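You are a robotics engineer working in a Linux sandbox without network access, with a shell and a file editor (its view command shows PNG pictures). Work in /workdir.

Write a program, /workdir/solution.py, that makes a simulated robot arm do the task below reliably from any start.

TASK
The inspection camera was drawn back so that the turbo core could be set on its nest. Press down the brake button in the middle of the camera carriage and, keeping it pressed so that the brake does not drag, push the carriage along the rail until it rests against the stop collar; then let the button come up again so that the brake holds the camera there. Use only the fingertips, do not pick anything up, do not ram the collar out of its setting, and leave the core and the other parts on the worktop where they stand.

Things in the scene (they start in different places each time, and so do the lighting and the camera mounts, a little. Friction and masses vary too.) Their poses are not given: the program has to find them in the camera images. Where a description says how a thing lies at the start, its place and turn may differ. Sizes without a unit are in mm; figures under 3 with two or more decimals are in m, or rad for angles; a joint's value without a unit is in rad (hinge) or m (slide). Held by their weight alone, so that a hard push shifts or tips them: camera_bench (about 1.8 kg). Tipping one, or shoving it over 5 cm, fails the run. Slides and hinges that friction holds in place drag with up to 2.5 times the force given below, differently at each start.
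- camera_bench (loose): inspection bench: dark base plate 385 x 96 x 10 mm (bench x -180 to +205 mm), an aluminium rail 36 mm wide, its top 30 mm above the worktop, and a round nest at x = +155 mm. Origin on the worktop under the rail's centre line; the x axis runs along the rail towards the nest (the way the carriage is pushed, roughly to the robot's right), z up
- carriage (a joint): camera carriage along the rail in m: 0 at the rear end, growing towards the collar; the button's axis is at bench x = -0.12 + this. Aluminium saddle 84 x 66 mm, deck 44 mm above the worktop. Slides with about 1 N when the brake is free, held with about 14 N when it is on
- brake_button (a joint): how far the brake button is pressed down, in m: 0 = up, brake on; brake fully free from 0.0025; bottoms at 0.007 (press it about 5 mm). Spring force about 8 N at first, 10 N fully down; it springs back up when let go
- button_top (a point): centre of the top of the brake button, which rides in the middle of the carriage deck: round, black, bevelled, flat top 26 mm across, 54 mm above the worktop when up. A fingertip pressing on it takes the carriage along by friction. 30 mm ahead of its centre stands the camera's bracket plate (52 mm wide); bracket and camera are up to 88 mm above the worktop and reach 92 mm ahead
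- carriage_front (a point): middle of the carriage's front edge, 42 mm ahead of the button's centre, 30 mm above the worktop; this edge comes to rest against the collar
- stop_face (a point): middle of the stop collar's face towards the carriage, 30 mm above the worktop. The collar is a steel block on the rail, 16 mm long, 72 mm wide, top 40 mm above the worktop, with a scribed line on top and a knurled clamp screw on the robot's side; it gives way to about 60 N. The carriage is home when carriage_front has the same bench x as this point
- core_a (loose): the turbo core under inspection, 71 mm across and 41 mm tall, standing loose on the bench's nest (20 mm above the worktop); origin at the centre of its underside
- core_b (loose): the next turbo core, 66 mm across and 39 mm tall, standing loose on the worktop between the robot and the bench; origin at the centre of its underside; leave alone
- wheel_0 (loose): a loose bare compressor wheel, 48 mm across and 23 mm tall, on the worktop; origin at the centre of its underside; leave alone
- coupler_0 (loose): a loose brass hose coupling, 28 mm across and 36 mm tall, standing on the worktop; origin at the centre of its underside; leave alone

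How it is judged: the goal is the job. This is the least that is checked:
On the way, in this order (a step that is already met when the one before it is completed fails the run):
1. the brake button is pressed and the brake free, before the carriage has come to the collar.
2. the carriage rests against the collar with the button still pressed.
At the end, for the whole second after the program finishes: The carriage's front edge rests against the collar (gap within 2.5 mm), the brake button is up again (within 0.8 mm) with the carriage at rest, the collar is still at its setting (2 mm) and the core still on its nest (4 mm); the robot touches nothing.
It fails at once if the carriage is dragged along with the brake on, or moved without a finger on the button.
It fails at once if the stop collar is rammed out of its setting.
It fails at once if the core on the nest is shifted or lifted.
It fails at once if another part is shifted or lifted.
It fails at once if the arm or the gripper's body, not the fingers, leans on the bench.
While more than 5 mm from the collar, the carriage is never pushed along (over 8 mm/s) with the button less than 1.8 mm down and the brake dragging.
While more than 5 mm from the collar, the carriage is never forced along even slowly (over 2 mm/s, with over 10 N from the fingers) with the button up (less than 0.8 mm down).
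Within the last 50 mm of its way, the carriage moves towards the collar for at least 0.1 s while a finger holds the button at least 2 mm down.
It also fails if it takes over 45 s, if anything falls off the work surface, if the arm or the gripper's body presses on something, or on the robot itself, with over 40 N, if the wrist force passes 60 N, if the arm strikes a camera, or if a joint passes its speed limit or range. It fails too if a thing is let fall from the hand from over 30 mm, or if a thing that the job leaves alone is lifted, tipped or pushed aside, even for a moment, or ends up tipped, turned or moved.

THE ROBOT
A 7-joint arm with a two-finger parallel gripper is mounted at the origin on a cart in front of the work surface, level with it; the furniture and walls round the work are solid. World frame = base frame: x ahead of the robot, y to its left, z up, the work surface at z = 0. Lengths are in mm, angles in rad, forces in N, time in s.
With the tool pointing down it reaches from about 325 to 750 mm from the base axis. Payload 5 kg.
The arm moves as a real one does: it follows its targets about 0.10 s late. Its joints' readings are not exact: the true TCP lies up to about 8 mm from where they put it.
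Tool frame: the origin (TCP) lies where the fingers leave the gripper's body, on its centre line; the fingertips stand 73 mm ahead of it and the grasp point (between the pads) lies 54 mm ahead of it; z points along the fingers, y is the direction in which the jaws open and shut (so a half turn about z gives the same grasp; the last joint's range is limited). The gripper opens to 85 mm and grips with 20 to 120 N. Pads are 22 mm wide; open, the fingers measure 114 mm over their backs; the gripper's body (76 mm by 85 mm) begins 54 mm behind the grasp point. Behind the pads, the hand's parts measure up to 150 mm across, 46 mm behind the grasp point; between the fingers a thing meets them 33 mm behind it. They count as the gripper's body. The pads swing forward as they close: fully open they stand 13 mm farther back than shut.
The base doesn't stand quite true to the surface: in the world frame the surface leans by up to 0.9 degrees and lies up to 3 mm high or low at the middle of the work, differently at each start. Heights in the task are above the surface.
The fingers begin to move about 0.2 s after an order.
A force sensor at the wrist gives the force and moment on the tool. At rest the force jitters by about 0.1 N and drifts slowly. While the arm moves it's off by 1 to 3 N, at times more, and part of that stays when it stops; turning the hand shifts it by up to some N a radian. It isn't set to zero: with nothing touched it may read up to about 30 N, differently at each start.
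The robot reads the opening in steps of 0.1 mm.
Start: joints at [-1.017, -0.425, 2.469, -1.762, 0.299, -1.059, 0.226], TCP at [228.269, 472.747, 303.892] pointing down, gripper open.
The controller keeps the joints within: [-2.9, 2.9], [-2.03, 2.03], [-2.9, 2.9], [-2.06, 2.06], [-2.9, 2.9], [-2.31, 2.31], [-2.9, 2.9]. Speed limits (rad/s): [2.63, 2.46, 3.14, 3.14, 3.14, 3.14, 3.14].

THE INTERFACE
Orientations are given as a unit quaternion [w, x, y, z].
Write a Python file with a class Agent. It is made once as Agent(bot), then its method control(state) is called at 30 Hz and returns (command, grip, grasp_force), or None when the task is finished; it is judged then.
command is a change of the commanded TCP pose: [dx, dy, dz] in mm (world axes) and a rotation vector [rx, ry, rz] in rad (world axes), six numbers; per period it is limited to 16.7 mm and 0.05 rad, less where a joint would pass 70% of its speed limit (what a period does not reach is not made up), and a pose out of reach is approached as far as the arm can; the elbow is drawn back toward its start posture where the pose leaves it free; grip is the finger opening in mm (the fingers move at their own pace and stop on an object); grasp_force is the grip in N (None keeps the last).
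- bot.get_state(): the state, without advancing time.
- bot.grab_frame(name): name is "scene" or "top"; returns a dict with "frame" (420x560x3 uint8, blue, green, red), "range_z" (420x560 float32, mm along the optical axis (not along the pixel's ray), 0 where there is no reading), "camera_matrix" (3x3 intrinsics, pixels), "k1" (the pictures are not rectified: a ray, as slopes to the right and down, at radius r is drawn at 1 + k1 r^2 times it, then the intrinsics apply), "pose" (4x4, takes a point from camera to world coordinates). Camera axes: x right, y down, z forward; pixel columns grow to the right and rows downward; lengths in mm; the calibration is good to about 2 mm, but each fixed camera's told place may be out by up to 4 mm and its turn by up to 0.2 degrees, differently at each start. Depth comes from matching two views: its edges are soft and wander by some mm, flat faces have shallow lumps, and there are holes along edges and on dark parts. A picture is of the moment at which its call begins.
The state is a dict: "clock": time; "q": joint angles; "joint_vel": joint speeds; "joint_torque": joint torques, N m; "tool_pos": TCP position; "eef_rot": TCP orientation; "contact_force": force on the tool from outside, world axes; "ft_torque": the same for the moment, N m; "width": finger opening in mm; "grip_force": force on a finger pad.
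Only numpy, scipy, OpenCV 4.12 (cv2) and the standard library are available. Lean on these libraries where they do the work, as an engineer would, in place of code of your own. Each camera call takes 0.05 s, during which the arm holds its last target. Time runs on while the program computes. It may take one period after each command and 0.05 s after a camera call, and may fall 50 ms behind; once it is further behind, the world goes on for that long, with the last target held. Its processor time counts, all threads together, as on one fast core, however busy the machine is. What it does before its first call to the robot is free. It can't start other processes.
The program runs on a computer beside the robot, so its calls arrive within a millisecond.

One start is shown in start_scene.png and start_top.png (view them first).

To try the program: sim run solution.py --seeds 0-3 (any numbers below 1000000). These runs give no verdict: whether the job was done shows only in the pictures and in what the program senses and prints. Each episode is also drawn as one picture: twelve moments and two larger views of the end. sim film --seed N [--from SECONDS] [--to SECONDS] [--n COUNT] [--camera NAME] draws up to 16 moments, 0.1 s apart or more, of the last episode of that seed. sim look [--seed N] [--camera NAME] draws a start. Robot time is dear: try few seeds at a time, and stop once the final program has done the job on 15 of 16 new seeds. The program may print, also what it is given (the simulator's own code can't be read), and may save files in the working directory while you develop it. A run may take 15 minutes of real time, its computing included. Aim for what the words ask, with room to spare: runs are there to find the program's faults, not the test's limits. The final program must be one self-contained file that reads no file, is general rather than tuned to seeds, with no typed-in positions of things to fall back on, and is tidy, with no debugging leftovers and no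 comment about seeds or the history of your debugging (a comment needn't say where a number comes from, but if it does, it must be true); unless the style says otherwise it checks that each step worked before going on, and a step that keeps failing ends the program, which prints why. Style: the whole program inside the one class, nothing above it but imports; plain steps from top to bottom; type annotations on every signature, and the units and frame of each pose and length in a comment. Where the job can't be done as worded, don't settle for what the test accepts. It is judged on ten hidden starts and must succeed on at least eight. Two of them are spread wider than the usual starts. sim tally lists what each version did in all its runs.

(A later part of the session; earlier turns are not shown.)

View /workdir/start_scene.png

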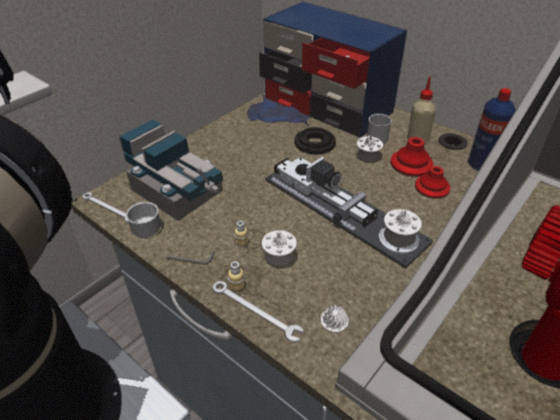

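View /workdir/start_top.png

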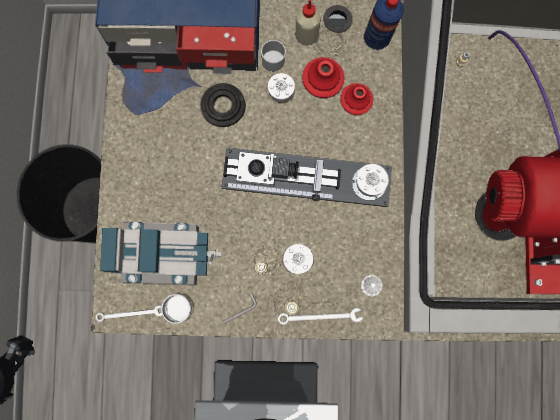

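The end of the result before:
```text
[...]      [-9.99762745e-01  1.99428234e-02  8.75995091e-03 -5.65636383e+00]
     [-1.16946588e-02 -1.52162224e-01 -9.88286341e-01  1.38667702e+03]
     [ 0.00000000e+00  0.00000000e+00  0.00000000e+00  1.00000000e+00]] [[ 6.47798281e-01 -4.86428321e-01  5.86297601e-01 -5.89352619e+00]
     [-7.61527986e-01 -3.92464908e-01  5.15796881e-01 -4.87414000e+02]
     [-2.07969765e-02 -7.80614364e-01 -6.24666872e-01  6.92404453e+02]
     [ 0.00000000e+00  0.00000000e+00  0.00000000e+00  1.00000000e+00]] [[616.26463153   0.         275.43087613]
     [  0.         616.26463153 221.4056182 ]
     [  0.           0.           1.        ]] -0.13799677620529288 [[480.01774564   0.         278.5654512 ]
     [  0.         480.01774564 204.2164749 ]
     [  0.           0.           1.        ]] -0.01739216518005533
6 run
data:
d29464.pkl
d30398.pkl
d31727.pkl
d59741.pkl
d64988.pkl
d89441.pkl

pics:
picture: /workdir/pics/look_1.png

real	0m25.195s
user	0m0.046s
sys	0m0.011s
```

```bash
cd /workdir; i=0; for n in 31727 89441 59741 64988 30398 29464; do mv data/d$n.pkl data/s$i.pkl; i=$((i+1)); done
cat > v.py <<'E'
import numpy as np,pickle,cv2
def cloud(f,z):
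    K=f['camera_matrix'];v,u=np.mgrid[:420,:560]
    p=cv2.undistortPoints(np.stack([u,v],-1).reshape(-1,1,2).astype(np.float32),K,np.array([f['k1'],0,0,0])).reshape(420,560,2)
    P=np.dstack([p,np.ones((420,560))])*z[...,None]
    return P@f['pose'][:3,:3].T+f['pose'][:3,3]
def proj(f,P):
    c=(P-f['pose'][:3,3])@f['pose'][:3,:3];p=c[...,:2]/c[...,2:];p=p*(1+f['k1']*(p**2).sum(-1,keepdims=True));K=f['camera_matrix']
    return p*K[0,0]+K[:2,2]
if __name__=='__main__':
  for cam in['top','scene']:
    rows=[];full=[]
    for i in range(6):
        d=pickle.load(open(f'data/s{i}.pkl','rb'));f=d[cam][0]
        P=cloud(f,f['range_z']);h=cv2.applyColorMap(np.clip((P[...,2]+10)*2.2,0,255).astype(np.uint8),cv2.COLORMAP_TURBO);h[f['range_z']==0]=0
        u,v=proj(f,np.array([630,-40,20.])).astype(int)
        s=np.s_[v-65:v+65,u-130:u+130]
        rows.append(cv2.resize(np.hstack([f['frame'][s],h[s]]),None,fx=3.5,fy=3.5,interpolation=cv2.INTER_CUBIC));full.append(f['frame'])
        a,b=d[cam][0]['range_z'][s],d[cam][1]['range_z'][s];print(np.std((a-b)[(a>0)&(b>0)]),((a>0)!=(b>0)).mean(),(a==0).mean())
    cv2.imwrite(f'pics/{cam}.png',np.vstack(rows[:4]))
    cv2.imwrite(f'pics/{cam}f.png',np.vstack([np.hstack(full[:3]),np.hstack(full[3:])]))
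E
python3 v.py
```

View /workdir/pics/top.png

View /workdir/pics/scene.png

View /workdir/pics/topf.png

View /workdir/pics/look_1.png

```text
5.8121815 0.020118343195266272 0.013846153846153847
5.3881354 0.024201183431952662 0.018165680473372782
5.795141 0.01911242603550296 0.012248520710059172
5.3575597 0.014615384615384615 0.01029585798816568
5.267874 0.015 0.011183431952662722
5.5050125 0.02316568047337278 0.015502958579881657
4.9184456 0.03710059171597633 0.034289940828402365
5.0799813 0.04550295857988166 0.041390532544378696
5.657774 0.04399408284023669 0.03159763313609468
5.1870985 0.04485207100591716 0.03807692307692308
5.1509466 0.043964497041420116 0.0357396449704142
4.7223005 0.0377810650887574 0.038372781065088755
```

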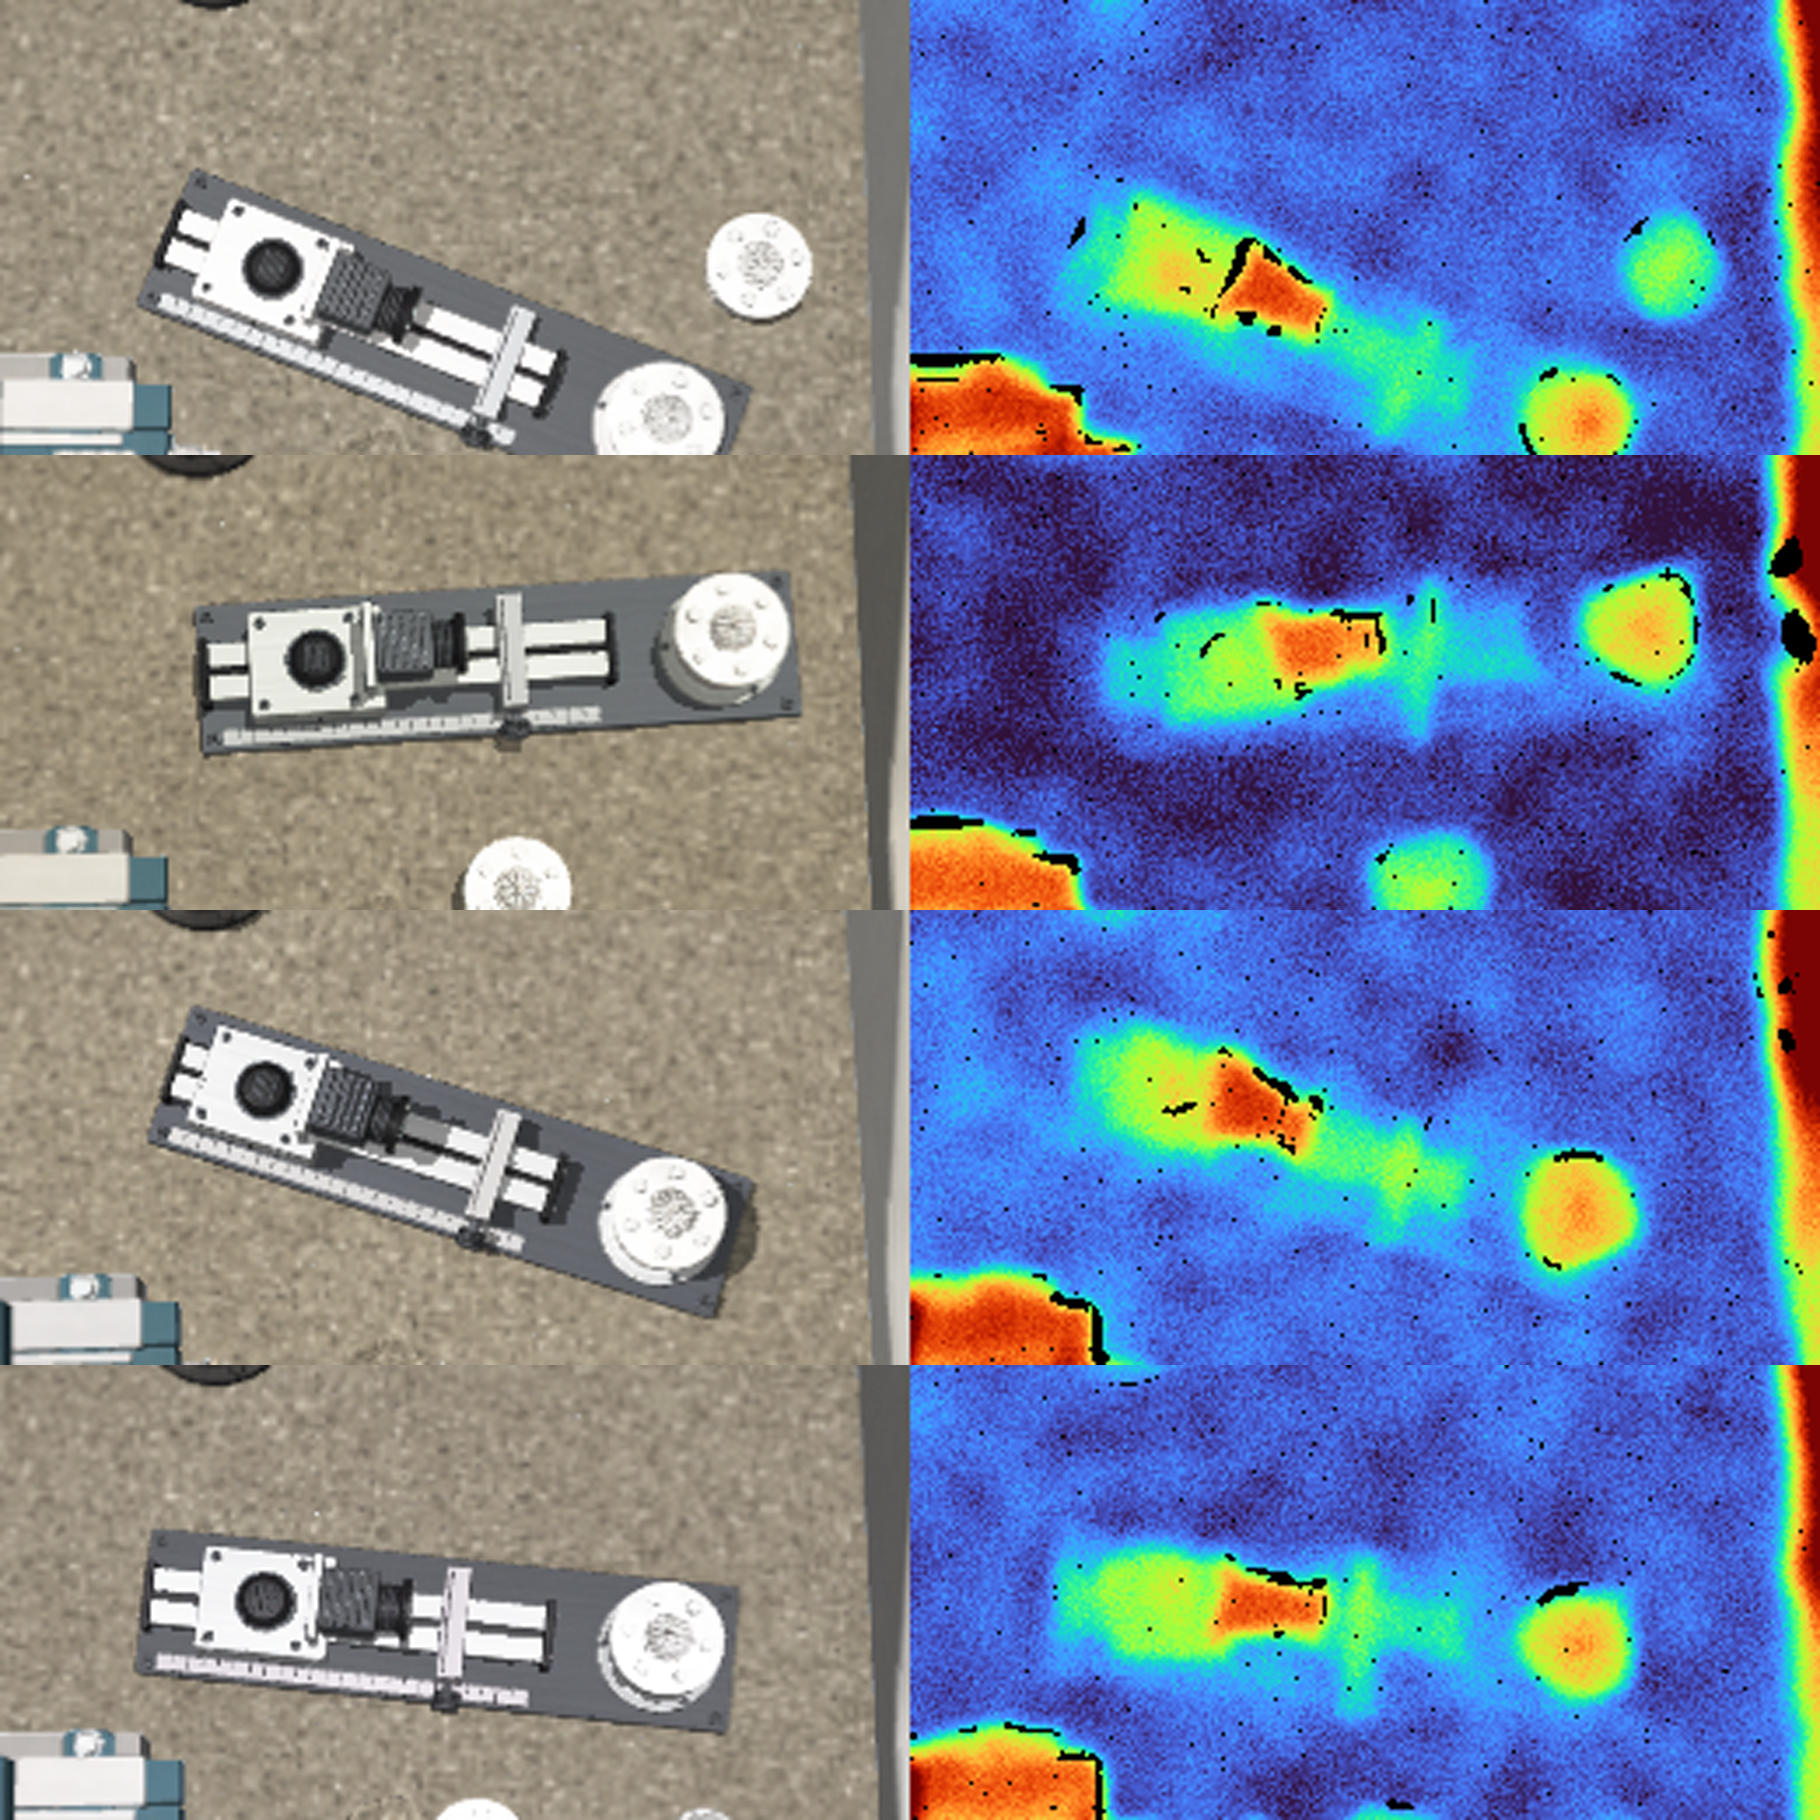

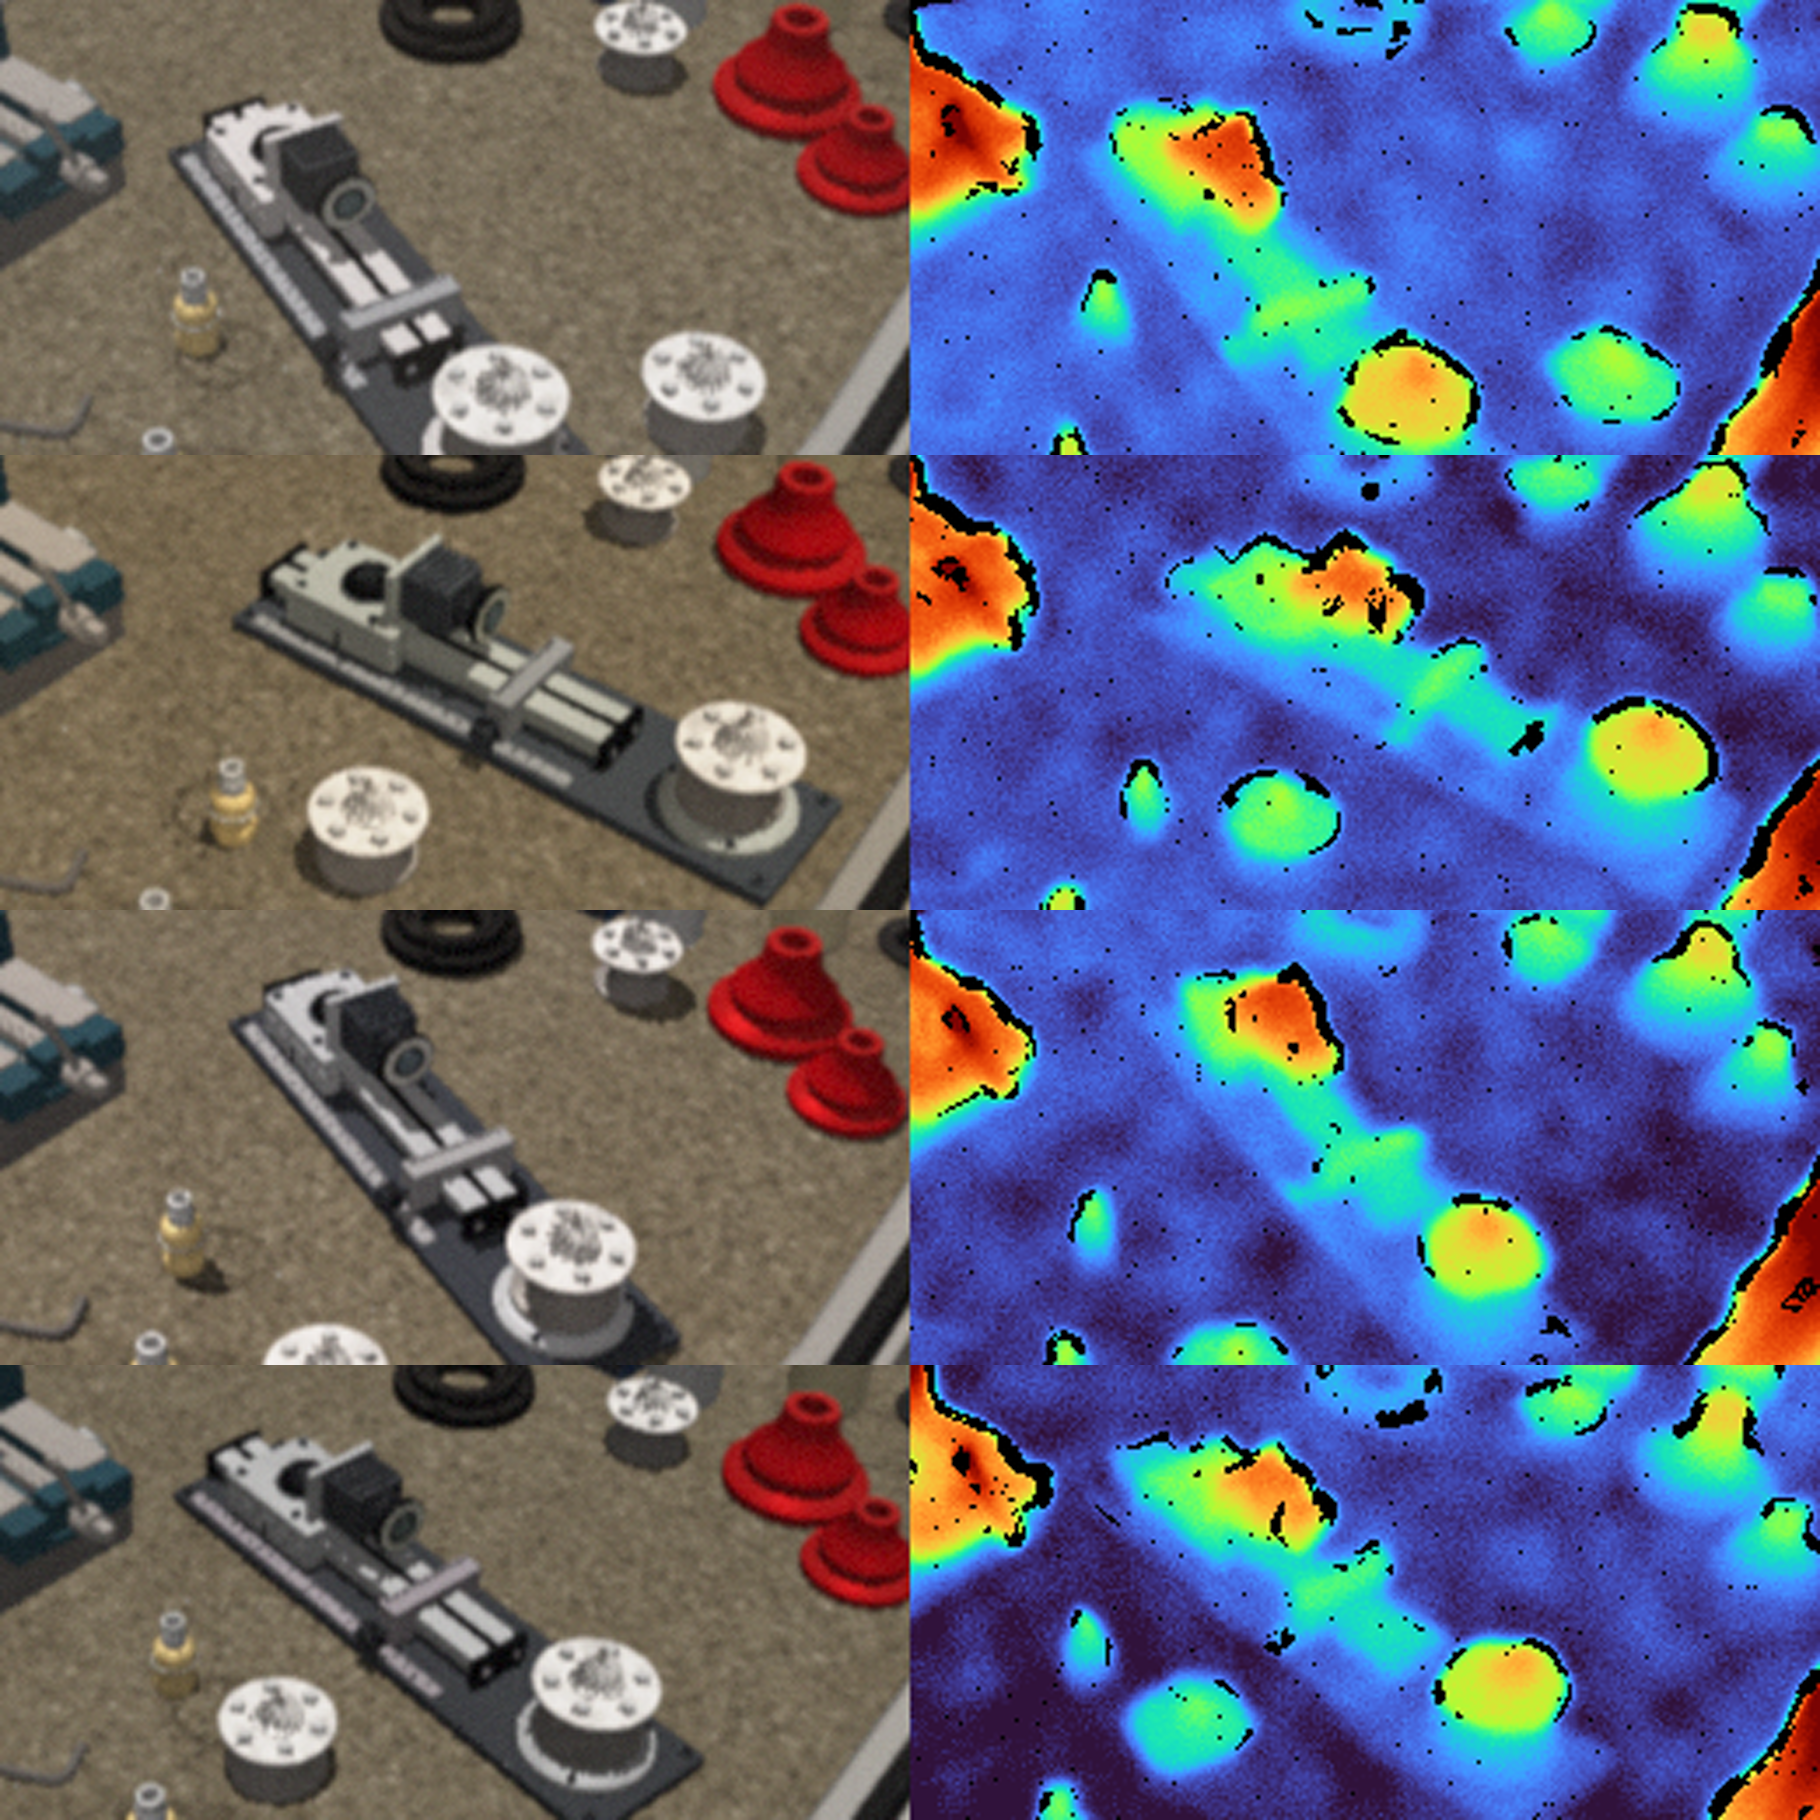

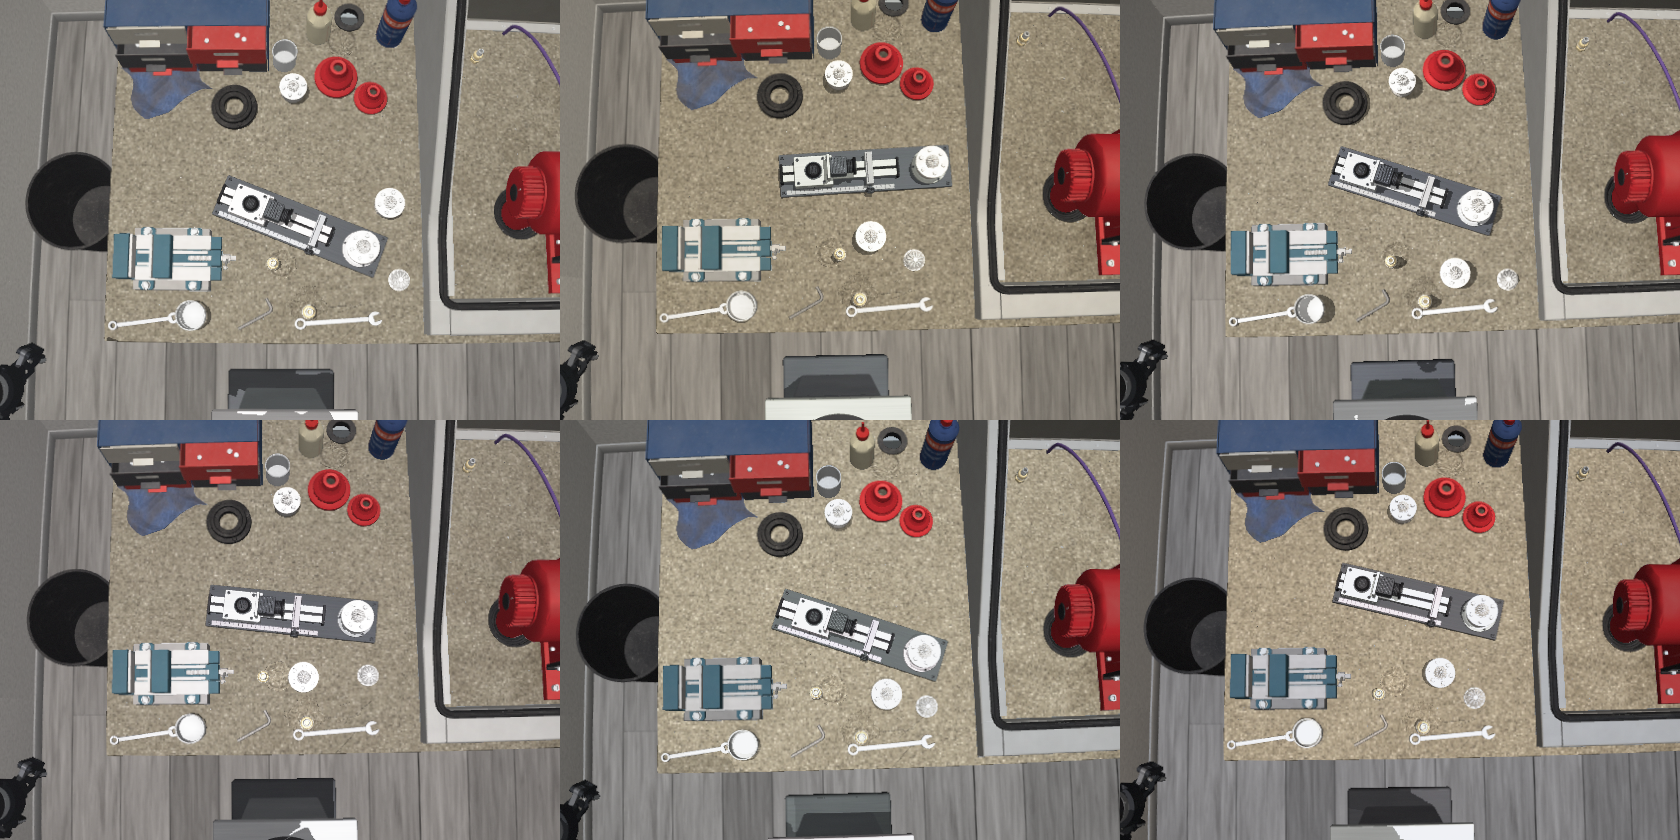

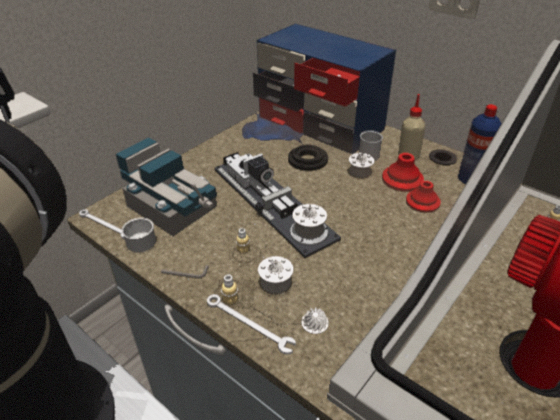

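```bash
cd /workdir; cat > p.py <<'E'
from v import *
from scipy import ndimage as ni, optimize as op
rows=[]
for i in range(6):
    d=pickle.load(open(f'data/s{i}.pkl','rb'))
    for cam in['top','scene']:
      out=[]
      for f in d[cam][:3]:
        P=cloud(f,f['range_z'])[::3,::3].reshape(-1,3)
        P=P[(abs(P[:,2])<20)&(P[:,0]>300)&(P[:,0]<900)&(abs(P[:,1]-50)<330)]
        A=np.c_[P[:,:2]-[600,0],np.ones(len(P))]
        r=op.least_squares(lambda c:A@c-P[:,2],[0,0,0],loss='cauchy',f_scale=4)
        out.append(np.round(r.x*[57.3,57.3,1],2))
      print(i,cam,*out)
    f=d['top'][0];img=np.mean([g['frame'] for g in d['top']],0).astype(np.float32);g=img.mean(2)
    def ortho(im,o,a,xs,ys,z):
        X,Y=np.meshgrid(xs,ys);c,s=np.cos(a),np.sin(a)
        uv=proj(f,np.dstack([o[0]+c*X-s*Y,o[1]+s*X+c*Y,X*0+z])).astype(np.float32)
        return cv2.remap(im,uv,None,cv2.INTER_CUBIC)
    xs=np.arange(300,850.);ys=np.arange(-400,400.)
    o=ortho(g,[0,0],0,xs,ys,50)
    r=np.hypot(*np.mgrid[-26:27,-26:27]);t=(r>17).astype(np.float32)
    m=cv2.matchTemplate(o,t,cv2.TM_CCOEFF_NORMED);pk=np.argwhere((m==ni.maximum_filter(m,31))&(m>.4));pk=pk[np.argsort(-m[tuple(pk.T)])]
    b=np.array([xs[pk[0,1]+26],ys[pk[0,0]+26]])
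    an=np.radians(np.arange(-170,-10,.5));sc=[]
    for a in an:
        s=ortho(g,b,a,np.arange(-50,280,3.),np.array([-53,-46,45,52.]),10);sc.append(np.clip(s[0]-s[1],-40,40).mean()+np.clip(s[3]-s[2],-40,40).mean())
    a=an[np.argmax(sc)]
    print(m[tuple(pk[:4].T)],b,np.degrees(a),max(sc))
    rows.append(np.hstack([ortho(img,b,a,np.arange(-110,340,.5),np.arange(70,-70,-.5),z) for z in(10,40)]))
cv2.imwrite('pics/o.png',np.vstack(rows))
E
python3 p.py
```

View /workdir/pics/o.png

```text
0 top [-0.14  0.57  4.6 ] [-0.16  0.55  4.76] [-0.06  0.51  5.07]
0 scene [-0.15  0.61  3.14] [-0.19  0.58  2.74] [-0.17  0.62  2.99]
[0.88529384 0.72989285 0.5368594  0.49836692] [600.  76.] -111.5 64.753044
1 top [-0.56  0.06 -2.33] [-0.57 -0.02 -2.43] [-0.62  0.   -2.16]
1 scene [-0.64  0.1  -0.77] [-0.56  0.11 -0.57] [-0.63  0.08 -0.57]
[0.84439635 0.68890935 0.53217286 0.5231003 ] [642.  50.] -87.5 63.72389
2 top [0.17 0.59 5.13] [0.23 0.66 4.9 ] [0.26 0.62 5.14]
2 scene [ 0.35  0.9  -1.73] [ 0.28  0.84 -1.6 ] [ 0.24  0.85 -1.8 ]
[0.8659192 0.6769636 0.6058284 0.5804467] [661.  82.] -109.50000000000001 70.66192
3 top [0.82 0.13 2.67] [0.78 0.11 2.54] [0.84 0.08 2.52]
3 scene [ 1.09  0.16 -4.63] [ 1.11  0.22 -4.38] [ 1.11  0.18 -4.38]
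[0.84411025 0.67874694 0.5453834  0.53038734] [623.  83.] -96.5 66.2318
4 top [-0.62 -0.05 -3.94] [-0.53 -0.11 -4.11] [-0.6  -0.04 -4.  ]
4 scene [-0.58 -0.2   4.85] [-0.42 -0.22  5.25] [-0.49 -0.19  4.84]
[0.89490265 0.66440153 0.5549053  0.55412734] [623.  45.] -109.50000000000001 72.29802
5 top [-0.03  0.75  2.77] [-0.08  0.66  2.86] [-0.05  0.73  3.01]
5 scene [0.05 0.78 0.14] [0.07 0.76 0.33] [-0.01  0.76  0.21]
[0.8552195  0.6592168  0.55324155 0.5526385 ] [684.  80.] -104.5 71.61539
[ WARN:0@2.442] global loadsave.cpp:1063 imwrite_ Unsupported depth image for selected encoder is fallbacked to CV_8U.
```

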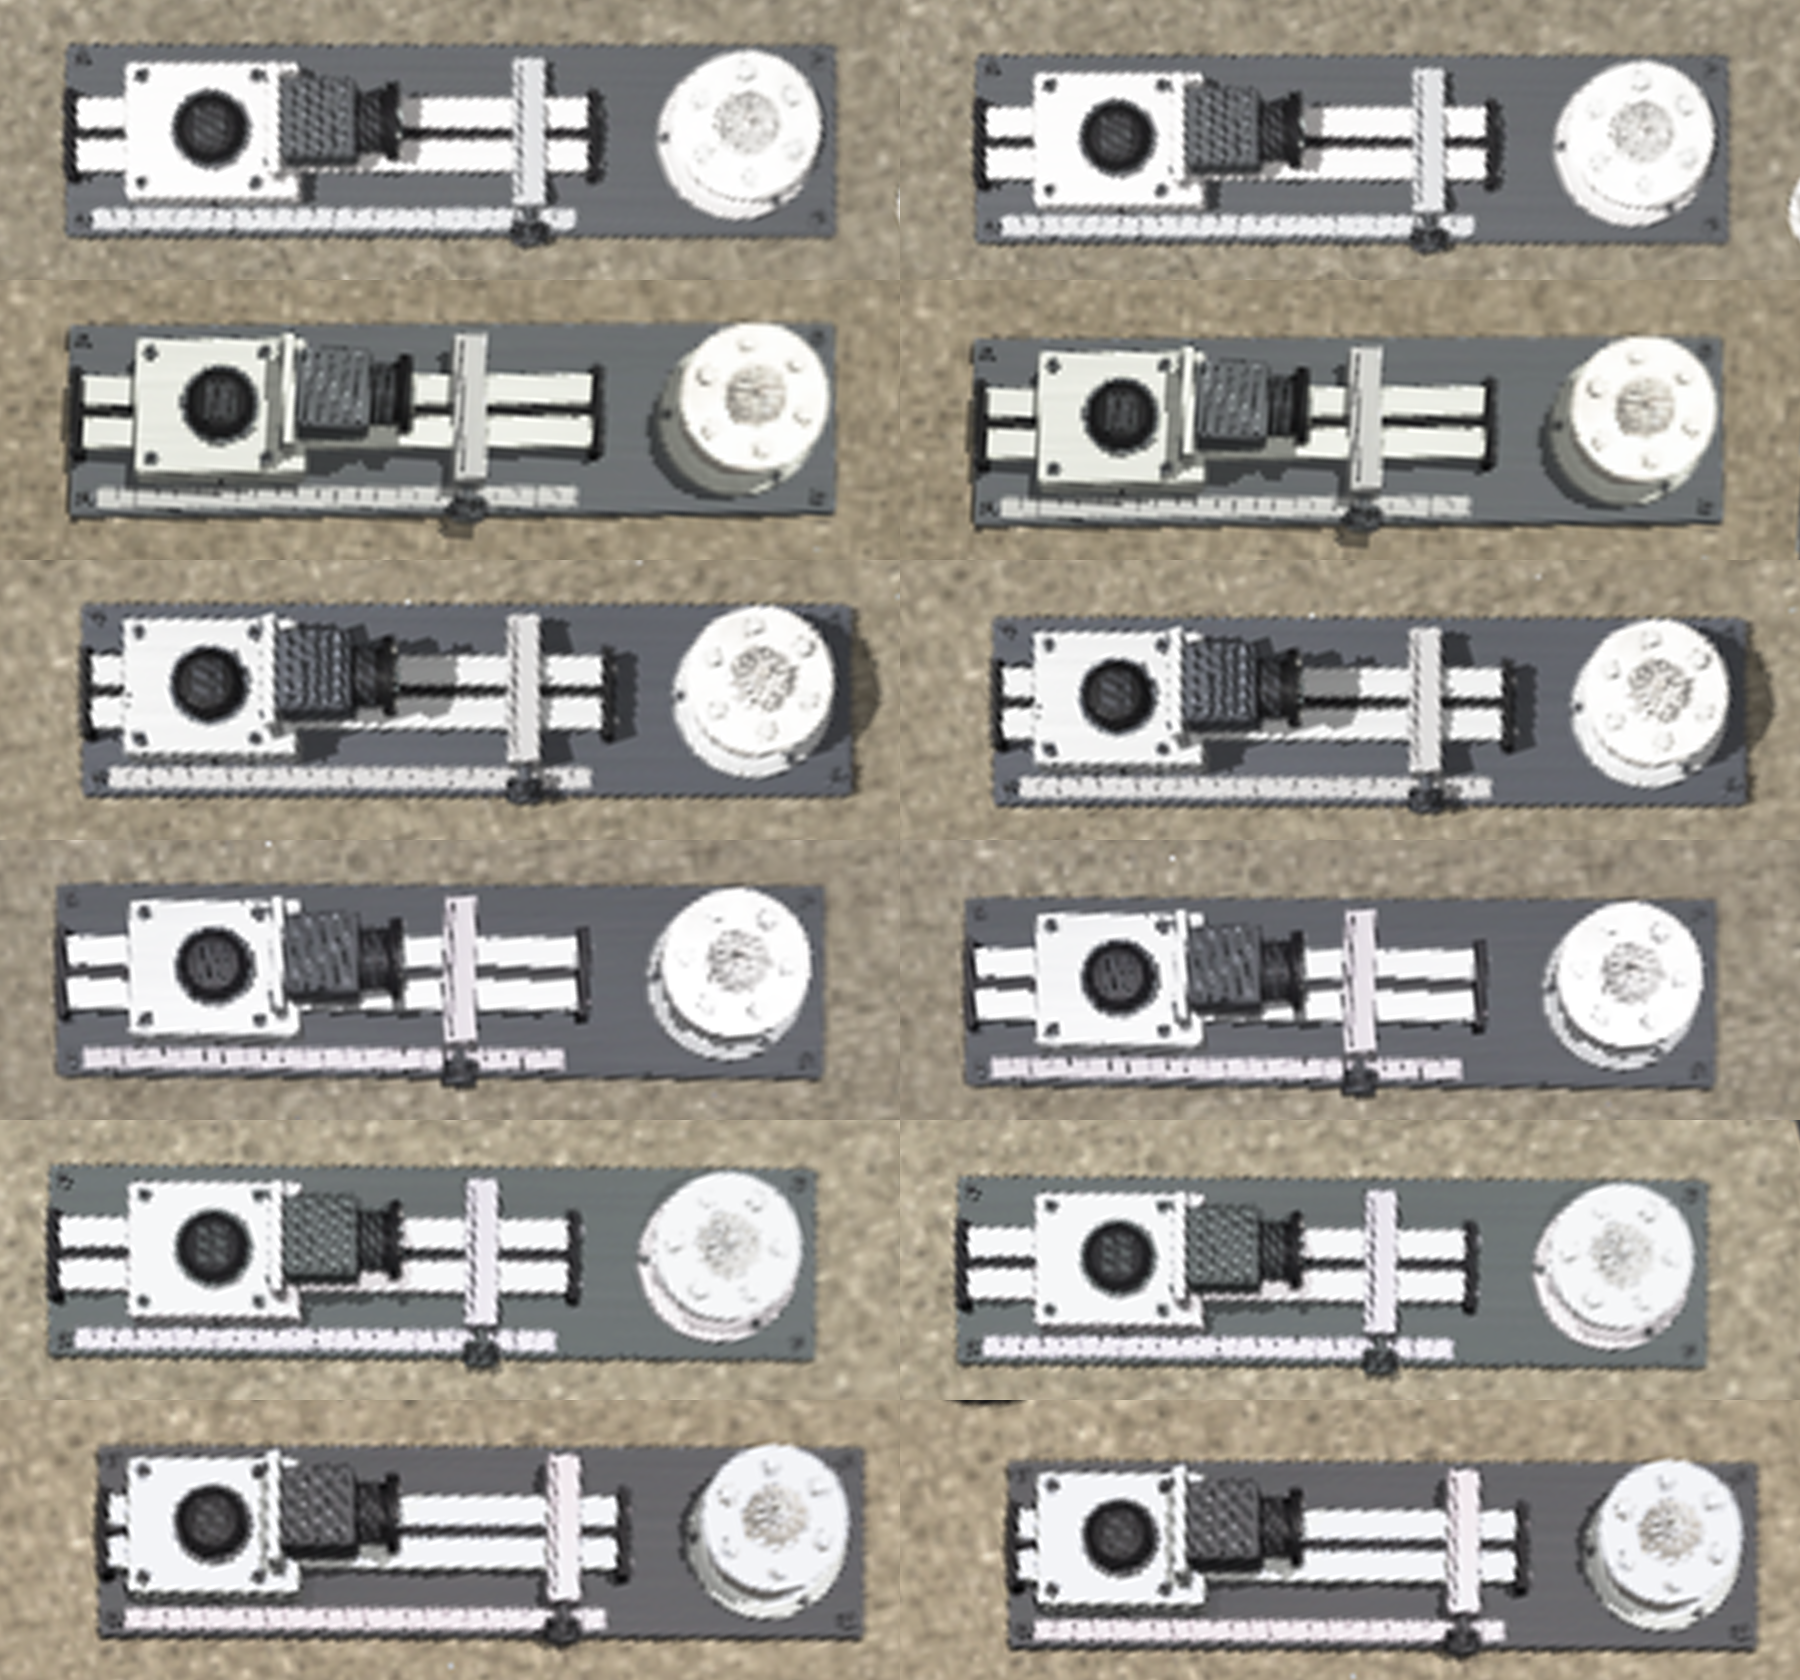

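```bash
cd /workdir; cat > solution.py <<'E'
from collections.abc import Generator, Iterator
from typing import Any

import cv2
import numpy as np
from scipy import ndimage, optimize
from scipy.spatial.transform import Rotation


class Agent:
    """Presses the brake button with shut fingertips and slides the carriage to the collar.

    Units are mm, rad, N and s. Poses are in the world frame unless marked otherwise.
    A planar pose is (x, y, heading). Rail axes: x towards the collar, y across, z up.
    Each step is a generator that yields one change of the TCP pose per period.
    """

    PERIOD = 1 / 30  # s
    FINGER_LENGTH = 73.0  # mm from the TCP to the shut fingertips, tool z
    GRIP_FORCE = 60.0  # N

    # Heights above the worktop, mm.
    PLATE_Z = 10.0
    COLLAR_Z = 40.0
    BUTTON_OUTLINE_Z = 47.0
    BUTTON_Z = 54.0
    CLEAR_Z = 110.0  # fingertips clear of everything on the bench

    # Lengths in the bench frame, mm.
    PLATE_X = (-180.0, 205.0)
    PLATE_HALF_WIDTH = 48.0
    BUTTON_RADIUS = 18.0  # of its dark outline
    BUTTON_TO_FRONT = 42.0
    COLLAR_LENGTH = 16.0

    PRESS_DEPTH = 5.0  # mm of button travel
    HOME_GAP = 2.0  # mm, largest gap seen in the picture that counts as home

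    def __init__(self, bot: Any) -> None:
        self.bot = bot
        self.state: dict[str, Any] = bot.get_state()
        self.force_zero = np.zeros(3)  # N, world axes: the reading with nothing touched
        self.steps = self.job()

    def control(self, state: dict[str, Any]) -> tuple[np.ndarray, float, float] | None:
        self.state = state
        try:
            return next(self.steps), 0.0, self.GRIP_FORCE
        except StopIteration:
            return None

    def job(self) -> Iterator[np.ndarray]:
        park = self.state["tool_pos"].copy()  # mm, world
        park_rot = self.tool_rotation()
        up = self.find_worktop_normal()
        button, rail, gap = self.survey(up)
        print("survey", button, rail[0], gap)
        yield from self.approach(button, rail, park[2])
        yield from self.press(button)
        yield from self.slide(rail, gap)
        yield from self.release()
        yield from self.move_to(np.append(self.state["tool_pos"][:2], park[2]), 200.0)
        yield from self.move_to(park, 250.0, park_rot)
        print("survey", self.survey(up))

    def approach(self, button: np.ndarray, rail: np.ndarray, travel_z: float) -> Iterator[np.ndarray]:
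        hand = Rotation.from_matrix(np.column_stack([-rail[0], rail[1], -rail[2]]))
        x, y, _ = button
        yield from self.move_to(np.array([x, y, travel_z]), 220.0, hand)
        yield from self.move_to(np.array([x, y, self.CLEAR_Z + self.FINGER_LENGTH]), 150.0, hand)

    def press(self, button: np.ndarray) -> Iterator[np.ndarray]:
        yield from self.move_to(button + [0, 0, self.FINGER_LENGTH + 16], 50.0)
        self.force_zero = self.state["contact_force"].copy()
        while self.force()[2] < 4:
            yield self.shift(np.array([0, 0, -8 * self.PERIOD]))
        z = self.state["tool_pos"][2]
        yield from self.hold(0.5)
        while self.force()[2] < 14:
            yield self.shift(np.array([0, 0, -3 * self.PERIOD]))
        yield from self.hold(0.5)
        yield from self.move_to(np.append(self.state["tool_pos"][:2], z - 5.5), 5.0)

    def slide(self, rail: np.ndarray, gap: float) -> Iterator[np.ndarray]:
        start = self.state["tool_pos"].copy()
        while True:
            left = gap - rail[0] @ (self.state["tool_pos"] - start)
            f = rail @ self.force()
            if left < -4 or f[0] < -7:
                break
            yield self.shift(rail[0] * np.clip(2 * (left - 5), 5, 25) * self.PERIOD)
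        yield from self.hold(0.5)

    def release(self) -> Iterator[np.ndarray]:
        yield from self.move_to(self.state["tool_pos"] + [0, 0, 10], 10.0)

    # ---- Seeing ----

    def find_worktop_normal(self) -> np.ndarray:
        """The worktop's unit normal (world axes) from plane fits to both cameras' depth."""
        slopes = []
        for name in ("top", "scene"):
            shot = self.bot.grab_frame(name)
            rows, cols = 5 * np.array(np.nonzero(shot["range_z"][::5, ::5]))
            pixels = np.column_stack([cols, rows]).astype(float)[:, None]
            distortion = np.array([shot["k1"], 0, 0, 0])
            rays = cv2.undistortPoints(pixels, shot["camera_matrix"], distortion)[:, 0]
            points = np.column_stack([rays, np.ones(len(rays))]) * shot["range_z"][rows, cols, None]
            points = points @ shot["pose"][:3, :3].T + shot["pose"][:3, 3]  # mm, world
            x, y, z = points.T
            points = points[(abs(z) < 20) & (x > 325) & (x < 900) & (abs(y) < 300)]
            design = np.column_stack([points[:, :2], np.ones(len(points))])
            fit = optimize.least_squares(lambda plane: design @ plane - points[:, 2], np.zeros(3),
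                                         loss="cauchy", f_scale=4.0, x_scale="jac")
            slopes.append(fit.x[:2])
        normal = np.append(-np.mean(slopes, axis=0), 1.0)
        return normal / np.linalg.norm(normal)

    def survey(self, up: np.ndarray) -> tuple[np.ndarray, np.ndarray, float]:
        """The button's top (mm, world), the rail axes (rows, world) and the gap to the collar (mm)."""
        shots = [self.bot.grab_frame("top") for _ in range(3)]
        view = dict(shots[0], grey=np.mean([s["frame"] for s in shots], axis=(0, 3)))
        for centre in self.find_dark_discs(view):
            bench = self.find_bench(view, centre)
            if bench is None:
                continue
            heading = np.array([np.cos(bench[2]), np.sin(bench[2]), 0.0])
            front_x = heading[:2] @ (centre - bench[:2]) + self.BUTTON_TO_FRONT  # mm, bench
            stop_x = self.find_stop_face(view, bench, front_x)
            if stop_x is None:
                continue
            across = np.cross(up, heading)
            across /= np.linalg.norm(across)
            rail = np.array([np.cross(across, up), across, up])
            return np.append(centre, self.BUTTON_Z), rail, stop_x - front_x
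        raise RuntimeError("the top camera does not show the bench with its button and collar")

    def find_dark_discs(self, view: dict[str, Any]) -> np.ndarray:
        """Centres (x, y in mm, world) of button-sized dark discs on bright ground, best first."""
        xs, ys = np.arange(300.0, 850.0), np.arange(-450.0, 450.0)  # mm, world
        plan = self.sample(view, np.zeros(3), xs, ys, self.BUTTON_OUTLINE_Z)
        half = 26  # mm, half the template's side
        disc = np.hypot(*np.mgrid[-half:half + 1, -half:half + 1]) > self.BUTTON_RADIUS
        match = cv2.matchTemplate(plan.astype(np.float32), disc.astype(np.float32),
                                  cv2.TM_CCOEFF_NORMED)
        rows, cols = np.nonzero((match == ndimage.maximum_filter(match, half)) & (match > 0.55))
        order = np.argsort(-match[rows, cols])[:4]
        return np.column_stack([xs[cols + half], ys[rows + half]])[order]

    def find_bench(self, view: dict[str, Any], button: np.ndarray) -> np.ndarray | None:
        """Planar pose (world) of the base plate under a button at (x, y in mm, world), if any."""
        rear, front = self.PLATE_X
        side = self.PLATE_HALF_WIDTH
        along, across = np.arange(rear + 5, front, 5.0), np.arange(5 - side, side, 5.0)

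        def contrast(pose: np.ndarray) -> np.ndarray:
            """Grey levels by which each of the plate's four edges is darker inside than outside."""
            step = np.array([-2.5, 2.5, 2.5, -2.5])  # mm: outside, inside, outside, inside
            sides = self.sample(view, pose, along, step + [-side, -side, side, side], self.PLATE_Z)
            ends = self.sample(view, pose, step + [rear, rear, front, front], across, self.PLATE_Z)
            return np.concatenate([np.clip(lines[::2] - lines[1::2], -60, 60).mean(axis=1)
                                   for lines in (sides, ends.T)])

        def cost(pose: np.ndarray) -> float:
            return -contrast(pose) @ [2, 2, 1, 1]

        def pose_through_button(guess: np.ndarray) -> np.ndarray:
            button_x, turn = guess  # mm, bench; rad, world
            return np.append(button - button_x * np.array([np.cos(turn), np.sin(turn)]), turn)

        turn = min(np.arange(-np.pi, 0.0, 0.01), key=lambda a: cost(pose_through_button([-60, a])))
        grid = (slice(-126, 50, 4), slice(turn - 0.02, turn + 0.025, 0.01))
        rough = pose_through_button(
            optimize.brute(lambda guess: cost(pose_through_button(guess)), grid, finish=None))
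        simplex = np.vstack([rough, rough + np.diag([2.0, 2.0, 0.01])])
        pose = optimize.fmin(cost, rough, initial_simplex=simplex, xtol=0.02, ftol=0.02, disp=False)
        return pose if contrast(pose)[:2].min() > 15 else None

    def find_stop_face(self, view: dict[str, Any], bench: np.ndarray, front_x: float) -> float | None:
        """Bench x (mm) of the stop face ahead of the carriage's front edge at front_x (mm, bench).

        It is measured from the collar's far edge, where its bright ends overhang the dark plate:
        that edge stays in view when the carriage is home.
        """
        xs = np.arange(front_x + 7, 105.0, 0.25)  # mm, bench: up to the nest
        ys = np.array([-33.0, -31.0, -29.0, 31.0, 33.0])  # mm, bench
        profile = self.sample(view, bench, xs, ys, self.COLLAR_Z).mean(axis=0)
        fall = -np.gradient(ndimage.gaussian_filter1d(profile, 5), xs)  # grey levels per mm
        return xs[fall.argmax()] - self.COLLAR_LENGTH if fall.max() > 6 else None

    @staticmethod
    def sample(view: dict[str, Any], pose: np.ndarray, xs: np.ndarray, ys: np.ndarray,
               z: float) -> np.ndarray:
        """Grey levels on the grid ys by xs (mm, frame of the planar pose) at height z (mm, world)."""
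        x, y = np.meshgrid(xs, ys)
        cos, sin = np.cos(pose[2]), np.sin(pose[2])
        world = np.dstack([pose[0] + cos * x - sin * y, pose[1] + sin * x + cos * y,
                           np.full(x.shape, z)])
        camera = (world - view["pose"][:3, 3]) @ view["pose"][:3, :3]
        rays = camera[..., :2] / camera[..., 2:]
        rays *= 1 + view["k1"] * (rays ** 2).sum(axis=2, keepdims=True)
        pixels = rays @ view["camera_matrix"][:2, :2].T + view["camera_matrix"][:2, 2]
        return ndimage.map_coordinates(view["grey"], [pixels[..., 1], pixels[..., 0]],
                                       order=1, mode="nearest")

    # ---- Moving and feeling ----

    def move_to(self, target: np.ndarray, speed: float, rotation: Rotation | None = None) -> Iterator[np.ndarray]:
        way = target - self.state["tool_pos"]
        turn = np.zeros(3) if rotation is None else (rotation * self.tool_rotation().inv()).as_rotvec()
        duration = max(np.linalg.norm(way) / speed, np.linalg.norm(turn) / 0.6, 0.3)
        progress = (1 - np.cos(np.linspace(0, np.pi, int(duration / self.PERIOD) + 1))) / 2
        for share in np.diff(progress):
            yield share * np.concatenate([way, turn])
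        yield from self.hold(0.3)

    def hold(self, duration: float) -> Iterator[np.ndarray]:
        for _ in range(round(duration / self.PERIOD)):
            yield np.zeros(6)

    @staticmethod
    def shift(way: np.ndarray) -> np.ndarray:
        return np.concatenate([way, np.zeros(3)])

    def force(self) -> np.ndarray:
        return self.state["contact_force"] - self.force_zero

    def tool_rotation(self) -> Rotation:
        return Rotation.from_quat(np.roll(self.state["eef_rot"], -1))
E
cat > wrap.txt <<'E'

import pickle, time
Base=Agent
class Agent(Base):
    def __init__(s,bot):
        s.log=[];s.pics=[];s.ph=None;s.benches=[];s.cmd=np.zeros(3);Base.__init__(s,bot);s.cmd=s.state['tool_pos'].copy()
    def find_stop_face(s,view,bench,fx):
        r=Base.find_stop_face(s,view,bench,fx);print('  bench',np.round(bench*[1,1,57.3],2),'front %.1f'%fx,'stop',r and round(r,1));return r
    def control(s,st):
        r=Base.control(s,st)
        g=s.steps.gi_yieldfrom;ph=g.__name__ if g else 'end'
        if r is not None: s.cmd=s.cmd+r[0][:3]
        s.log.append((ph,st,s.cmd,s.force_zero.copy()))
        if ph!=s.ph and (s.ph is None or ph in('press','slide','release','end')):
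            s.pics.append((ph,st,s.bot.grab_frame('scene'),s.bot.grab_frame('top')))
        s.ph=ph
        if r is None:
            import glob
            n=len(glob.glob('/workdir/data/r*.pkl'));pickle.dump((s.log,s.pics),open(f'/workdir/data/r{n}.pkl','wb'));print('log',n)
        return r
E
cat > off.py <<'E'
import pickle,time,numpy as np
from solution import Agent
class B:
    def __init__(s,d): s.d=d;s.i=0
    def get_state(s): return s.d['st']
    def grab_frame(s,n): s.i+=1;return s.d[n][s.i%4]
for i in range(6):
    a=Agent(B(pickle.load(open(f'data/s{i}.pkl','rb'))));t=time.process_time();up=a.find_worktop_normal();b,r,g=a.survey(up)
    print(np.round(up*57.3,2),b,np.degrees(np.arctan2(r[0,1],r[0,0])),g,time.process_time()-t)
E
cat > pl.py <<'E'
import sys,pickle,numpy as np,cv2
from scipy.spatial.transform import Rotation as R
rows=[]
for n in sys.argv[1:]:
    log,pics=pickle.load(open(f'data/r{n}.pkl','rb'))
    L=[l for l in log if l[0] in('touch','press','slide','release')]
    sl=[l for l in L if l[0]=='slide'] or L
    M=R.from_quat(np.roll(sl[0][1]['eef_rot'],-1)).as_matrix()*[-1,1,-1]
    t=np.array([l[1]['clock'] for l in L]);F=np.array([l[1]['contact_force']-sl[0][3] for l in L])@M
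    P=np.array([l[1]['tool_pos']-sl[0][1]['tool_pos'] for l in L])@M
    P[:,0]-=P[:,0].max()
    im=np.full((400,900,3),255,np.uint8);X=(t-t[0])/(t[-1]-t[0])*860+35
    for v in range(-10,17,2): cv2.line(im,(30,240-v*14),(900,240-v*14),(220,220,220) if v else (0,0,0));cv2.putText(im,str(v),(0,244-v*14),0,.4,0)
    for s in range(int(t[0])+1,int(t[-1])+1): cv2.putText(im,str(s),(int(np.interp(s,t,X)),396),0,.4,0)
    for k,c in enumerate([(0,0,255),(0,160,0),(255,0,0)]):
        cv2.polylines(im,[np.c_[X,240-F[:,k]*14].astype(np.int32)],False,c,2);cv2.polylines(im,[np.c_[X,240-P[:,k]*14].astype(np.int32)],False,c,1)
    cv2.putText(im,n,(40,20),0,.7,0);rows.append(im)
if len(rows)%2: rows.append(rows[-1]*0)
cv2.imwrite('pics/pl.png',np.vstack([np.hstack(rows[i:i+2]) for i in range(0,len(rows),2)]))
from v import proj
rows=[]
for n in sys.argv[1:]:
    log,pics=pickle.load(open(f'data/r{n}.pkl','rb'));row=[]
    for ph,st,sc,tp in pics[1:4]:
        tip=st['tool_pos']+R.from_quat(np.roll(st['eef_rot'],-1)).apply([0,0,73])
        im=cv2.resize(cv2.getRectSubPix(sc['frame'],(70,60),tuple(proj(sc,tip))),None,fx=5,fy=5,interpolation=cv2.INTER_CUBIC);im=(255*(im/255)**.6).astype(np.uint8);cv2.circle(im,(175,150),2,(0,0,255),-1);row.append(im)
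    for f in pics[-1][2:]: row.append(cv2.resize(cv2.getRectSubPix(f['frame'],(70,60),tuple(proj(f,tip+[0,-25,0]))),None,fx=5,fy=5,interpolation=cv2.INTER_CUBIC))
    while len(row)<5: row.append(row[0]*0)
    rows.append(np.hstack(row))
cv2.imwrite('pics/cl.png',np.vstack(rows))
E
python3 off.py && cat solution.py wrap.txt > dev.py && sim run dev.py --seeds 0-1 && python3 pl.py 0 1
```

View /workdir/pics/pl.png

View /workdir/pics/cl.png

```text
[ 0.24 -0.55 57.3 ] [601.  77.  54.] -111.39412274471286 105.0 0.360360966
Traceback (most recent call last):
  File "/workdir/off.py", line 8, in <module>
    a=Agent(B(pickle.load(open(f'data/s{i}.pkl','rb'))));t=time.process_time();up=a.find_worktop_normal();b,r,g=a.survey(up)
                                                                                                                ~~~~~~~~^^^^
  File "/workdir/solution.py", line 136, in survey
    raise RuntimeError("the top camera does not show the bench with its button and collar")
RuntimeError: the top camera does not show the bench with its button and collar
```

```text
The path /workdir/pics/pl.png does not exist. Please provide a valid path.
```

```text
The path /workdir/pics/cl.png does not exist. Please provide a valid path.
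```

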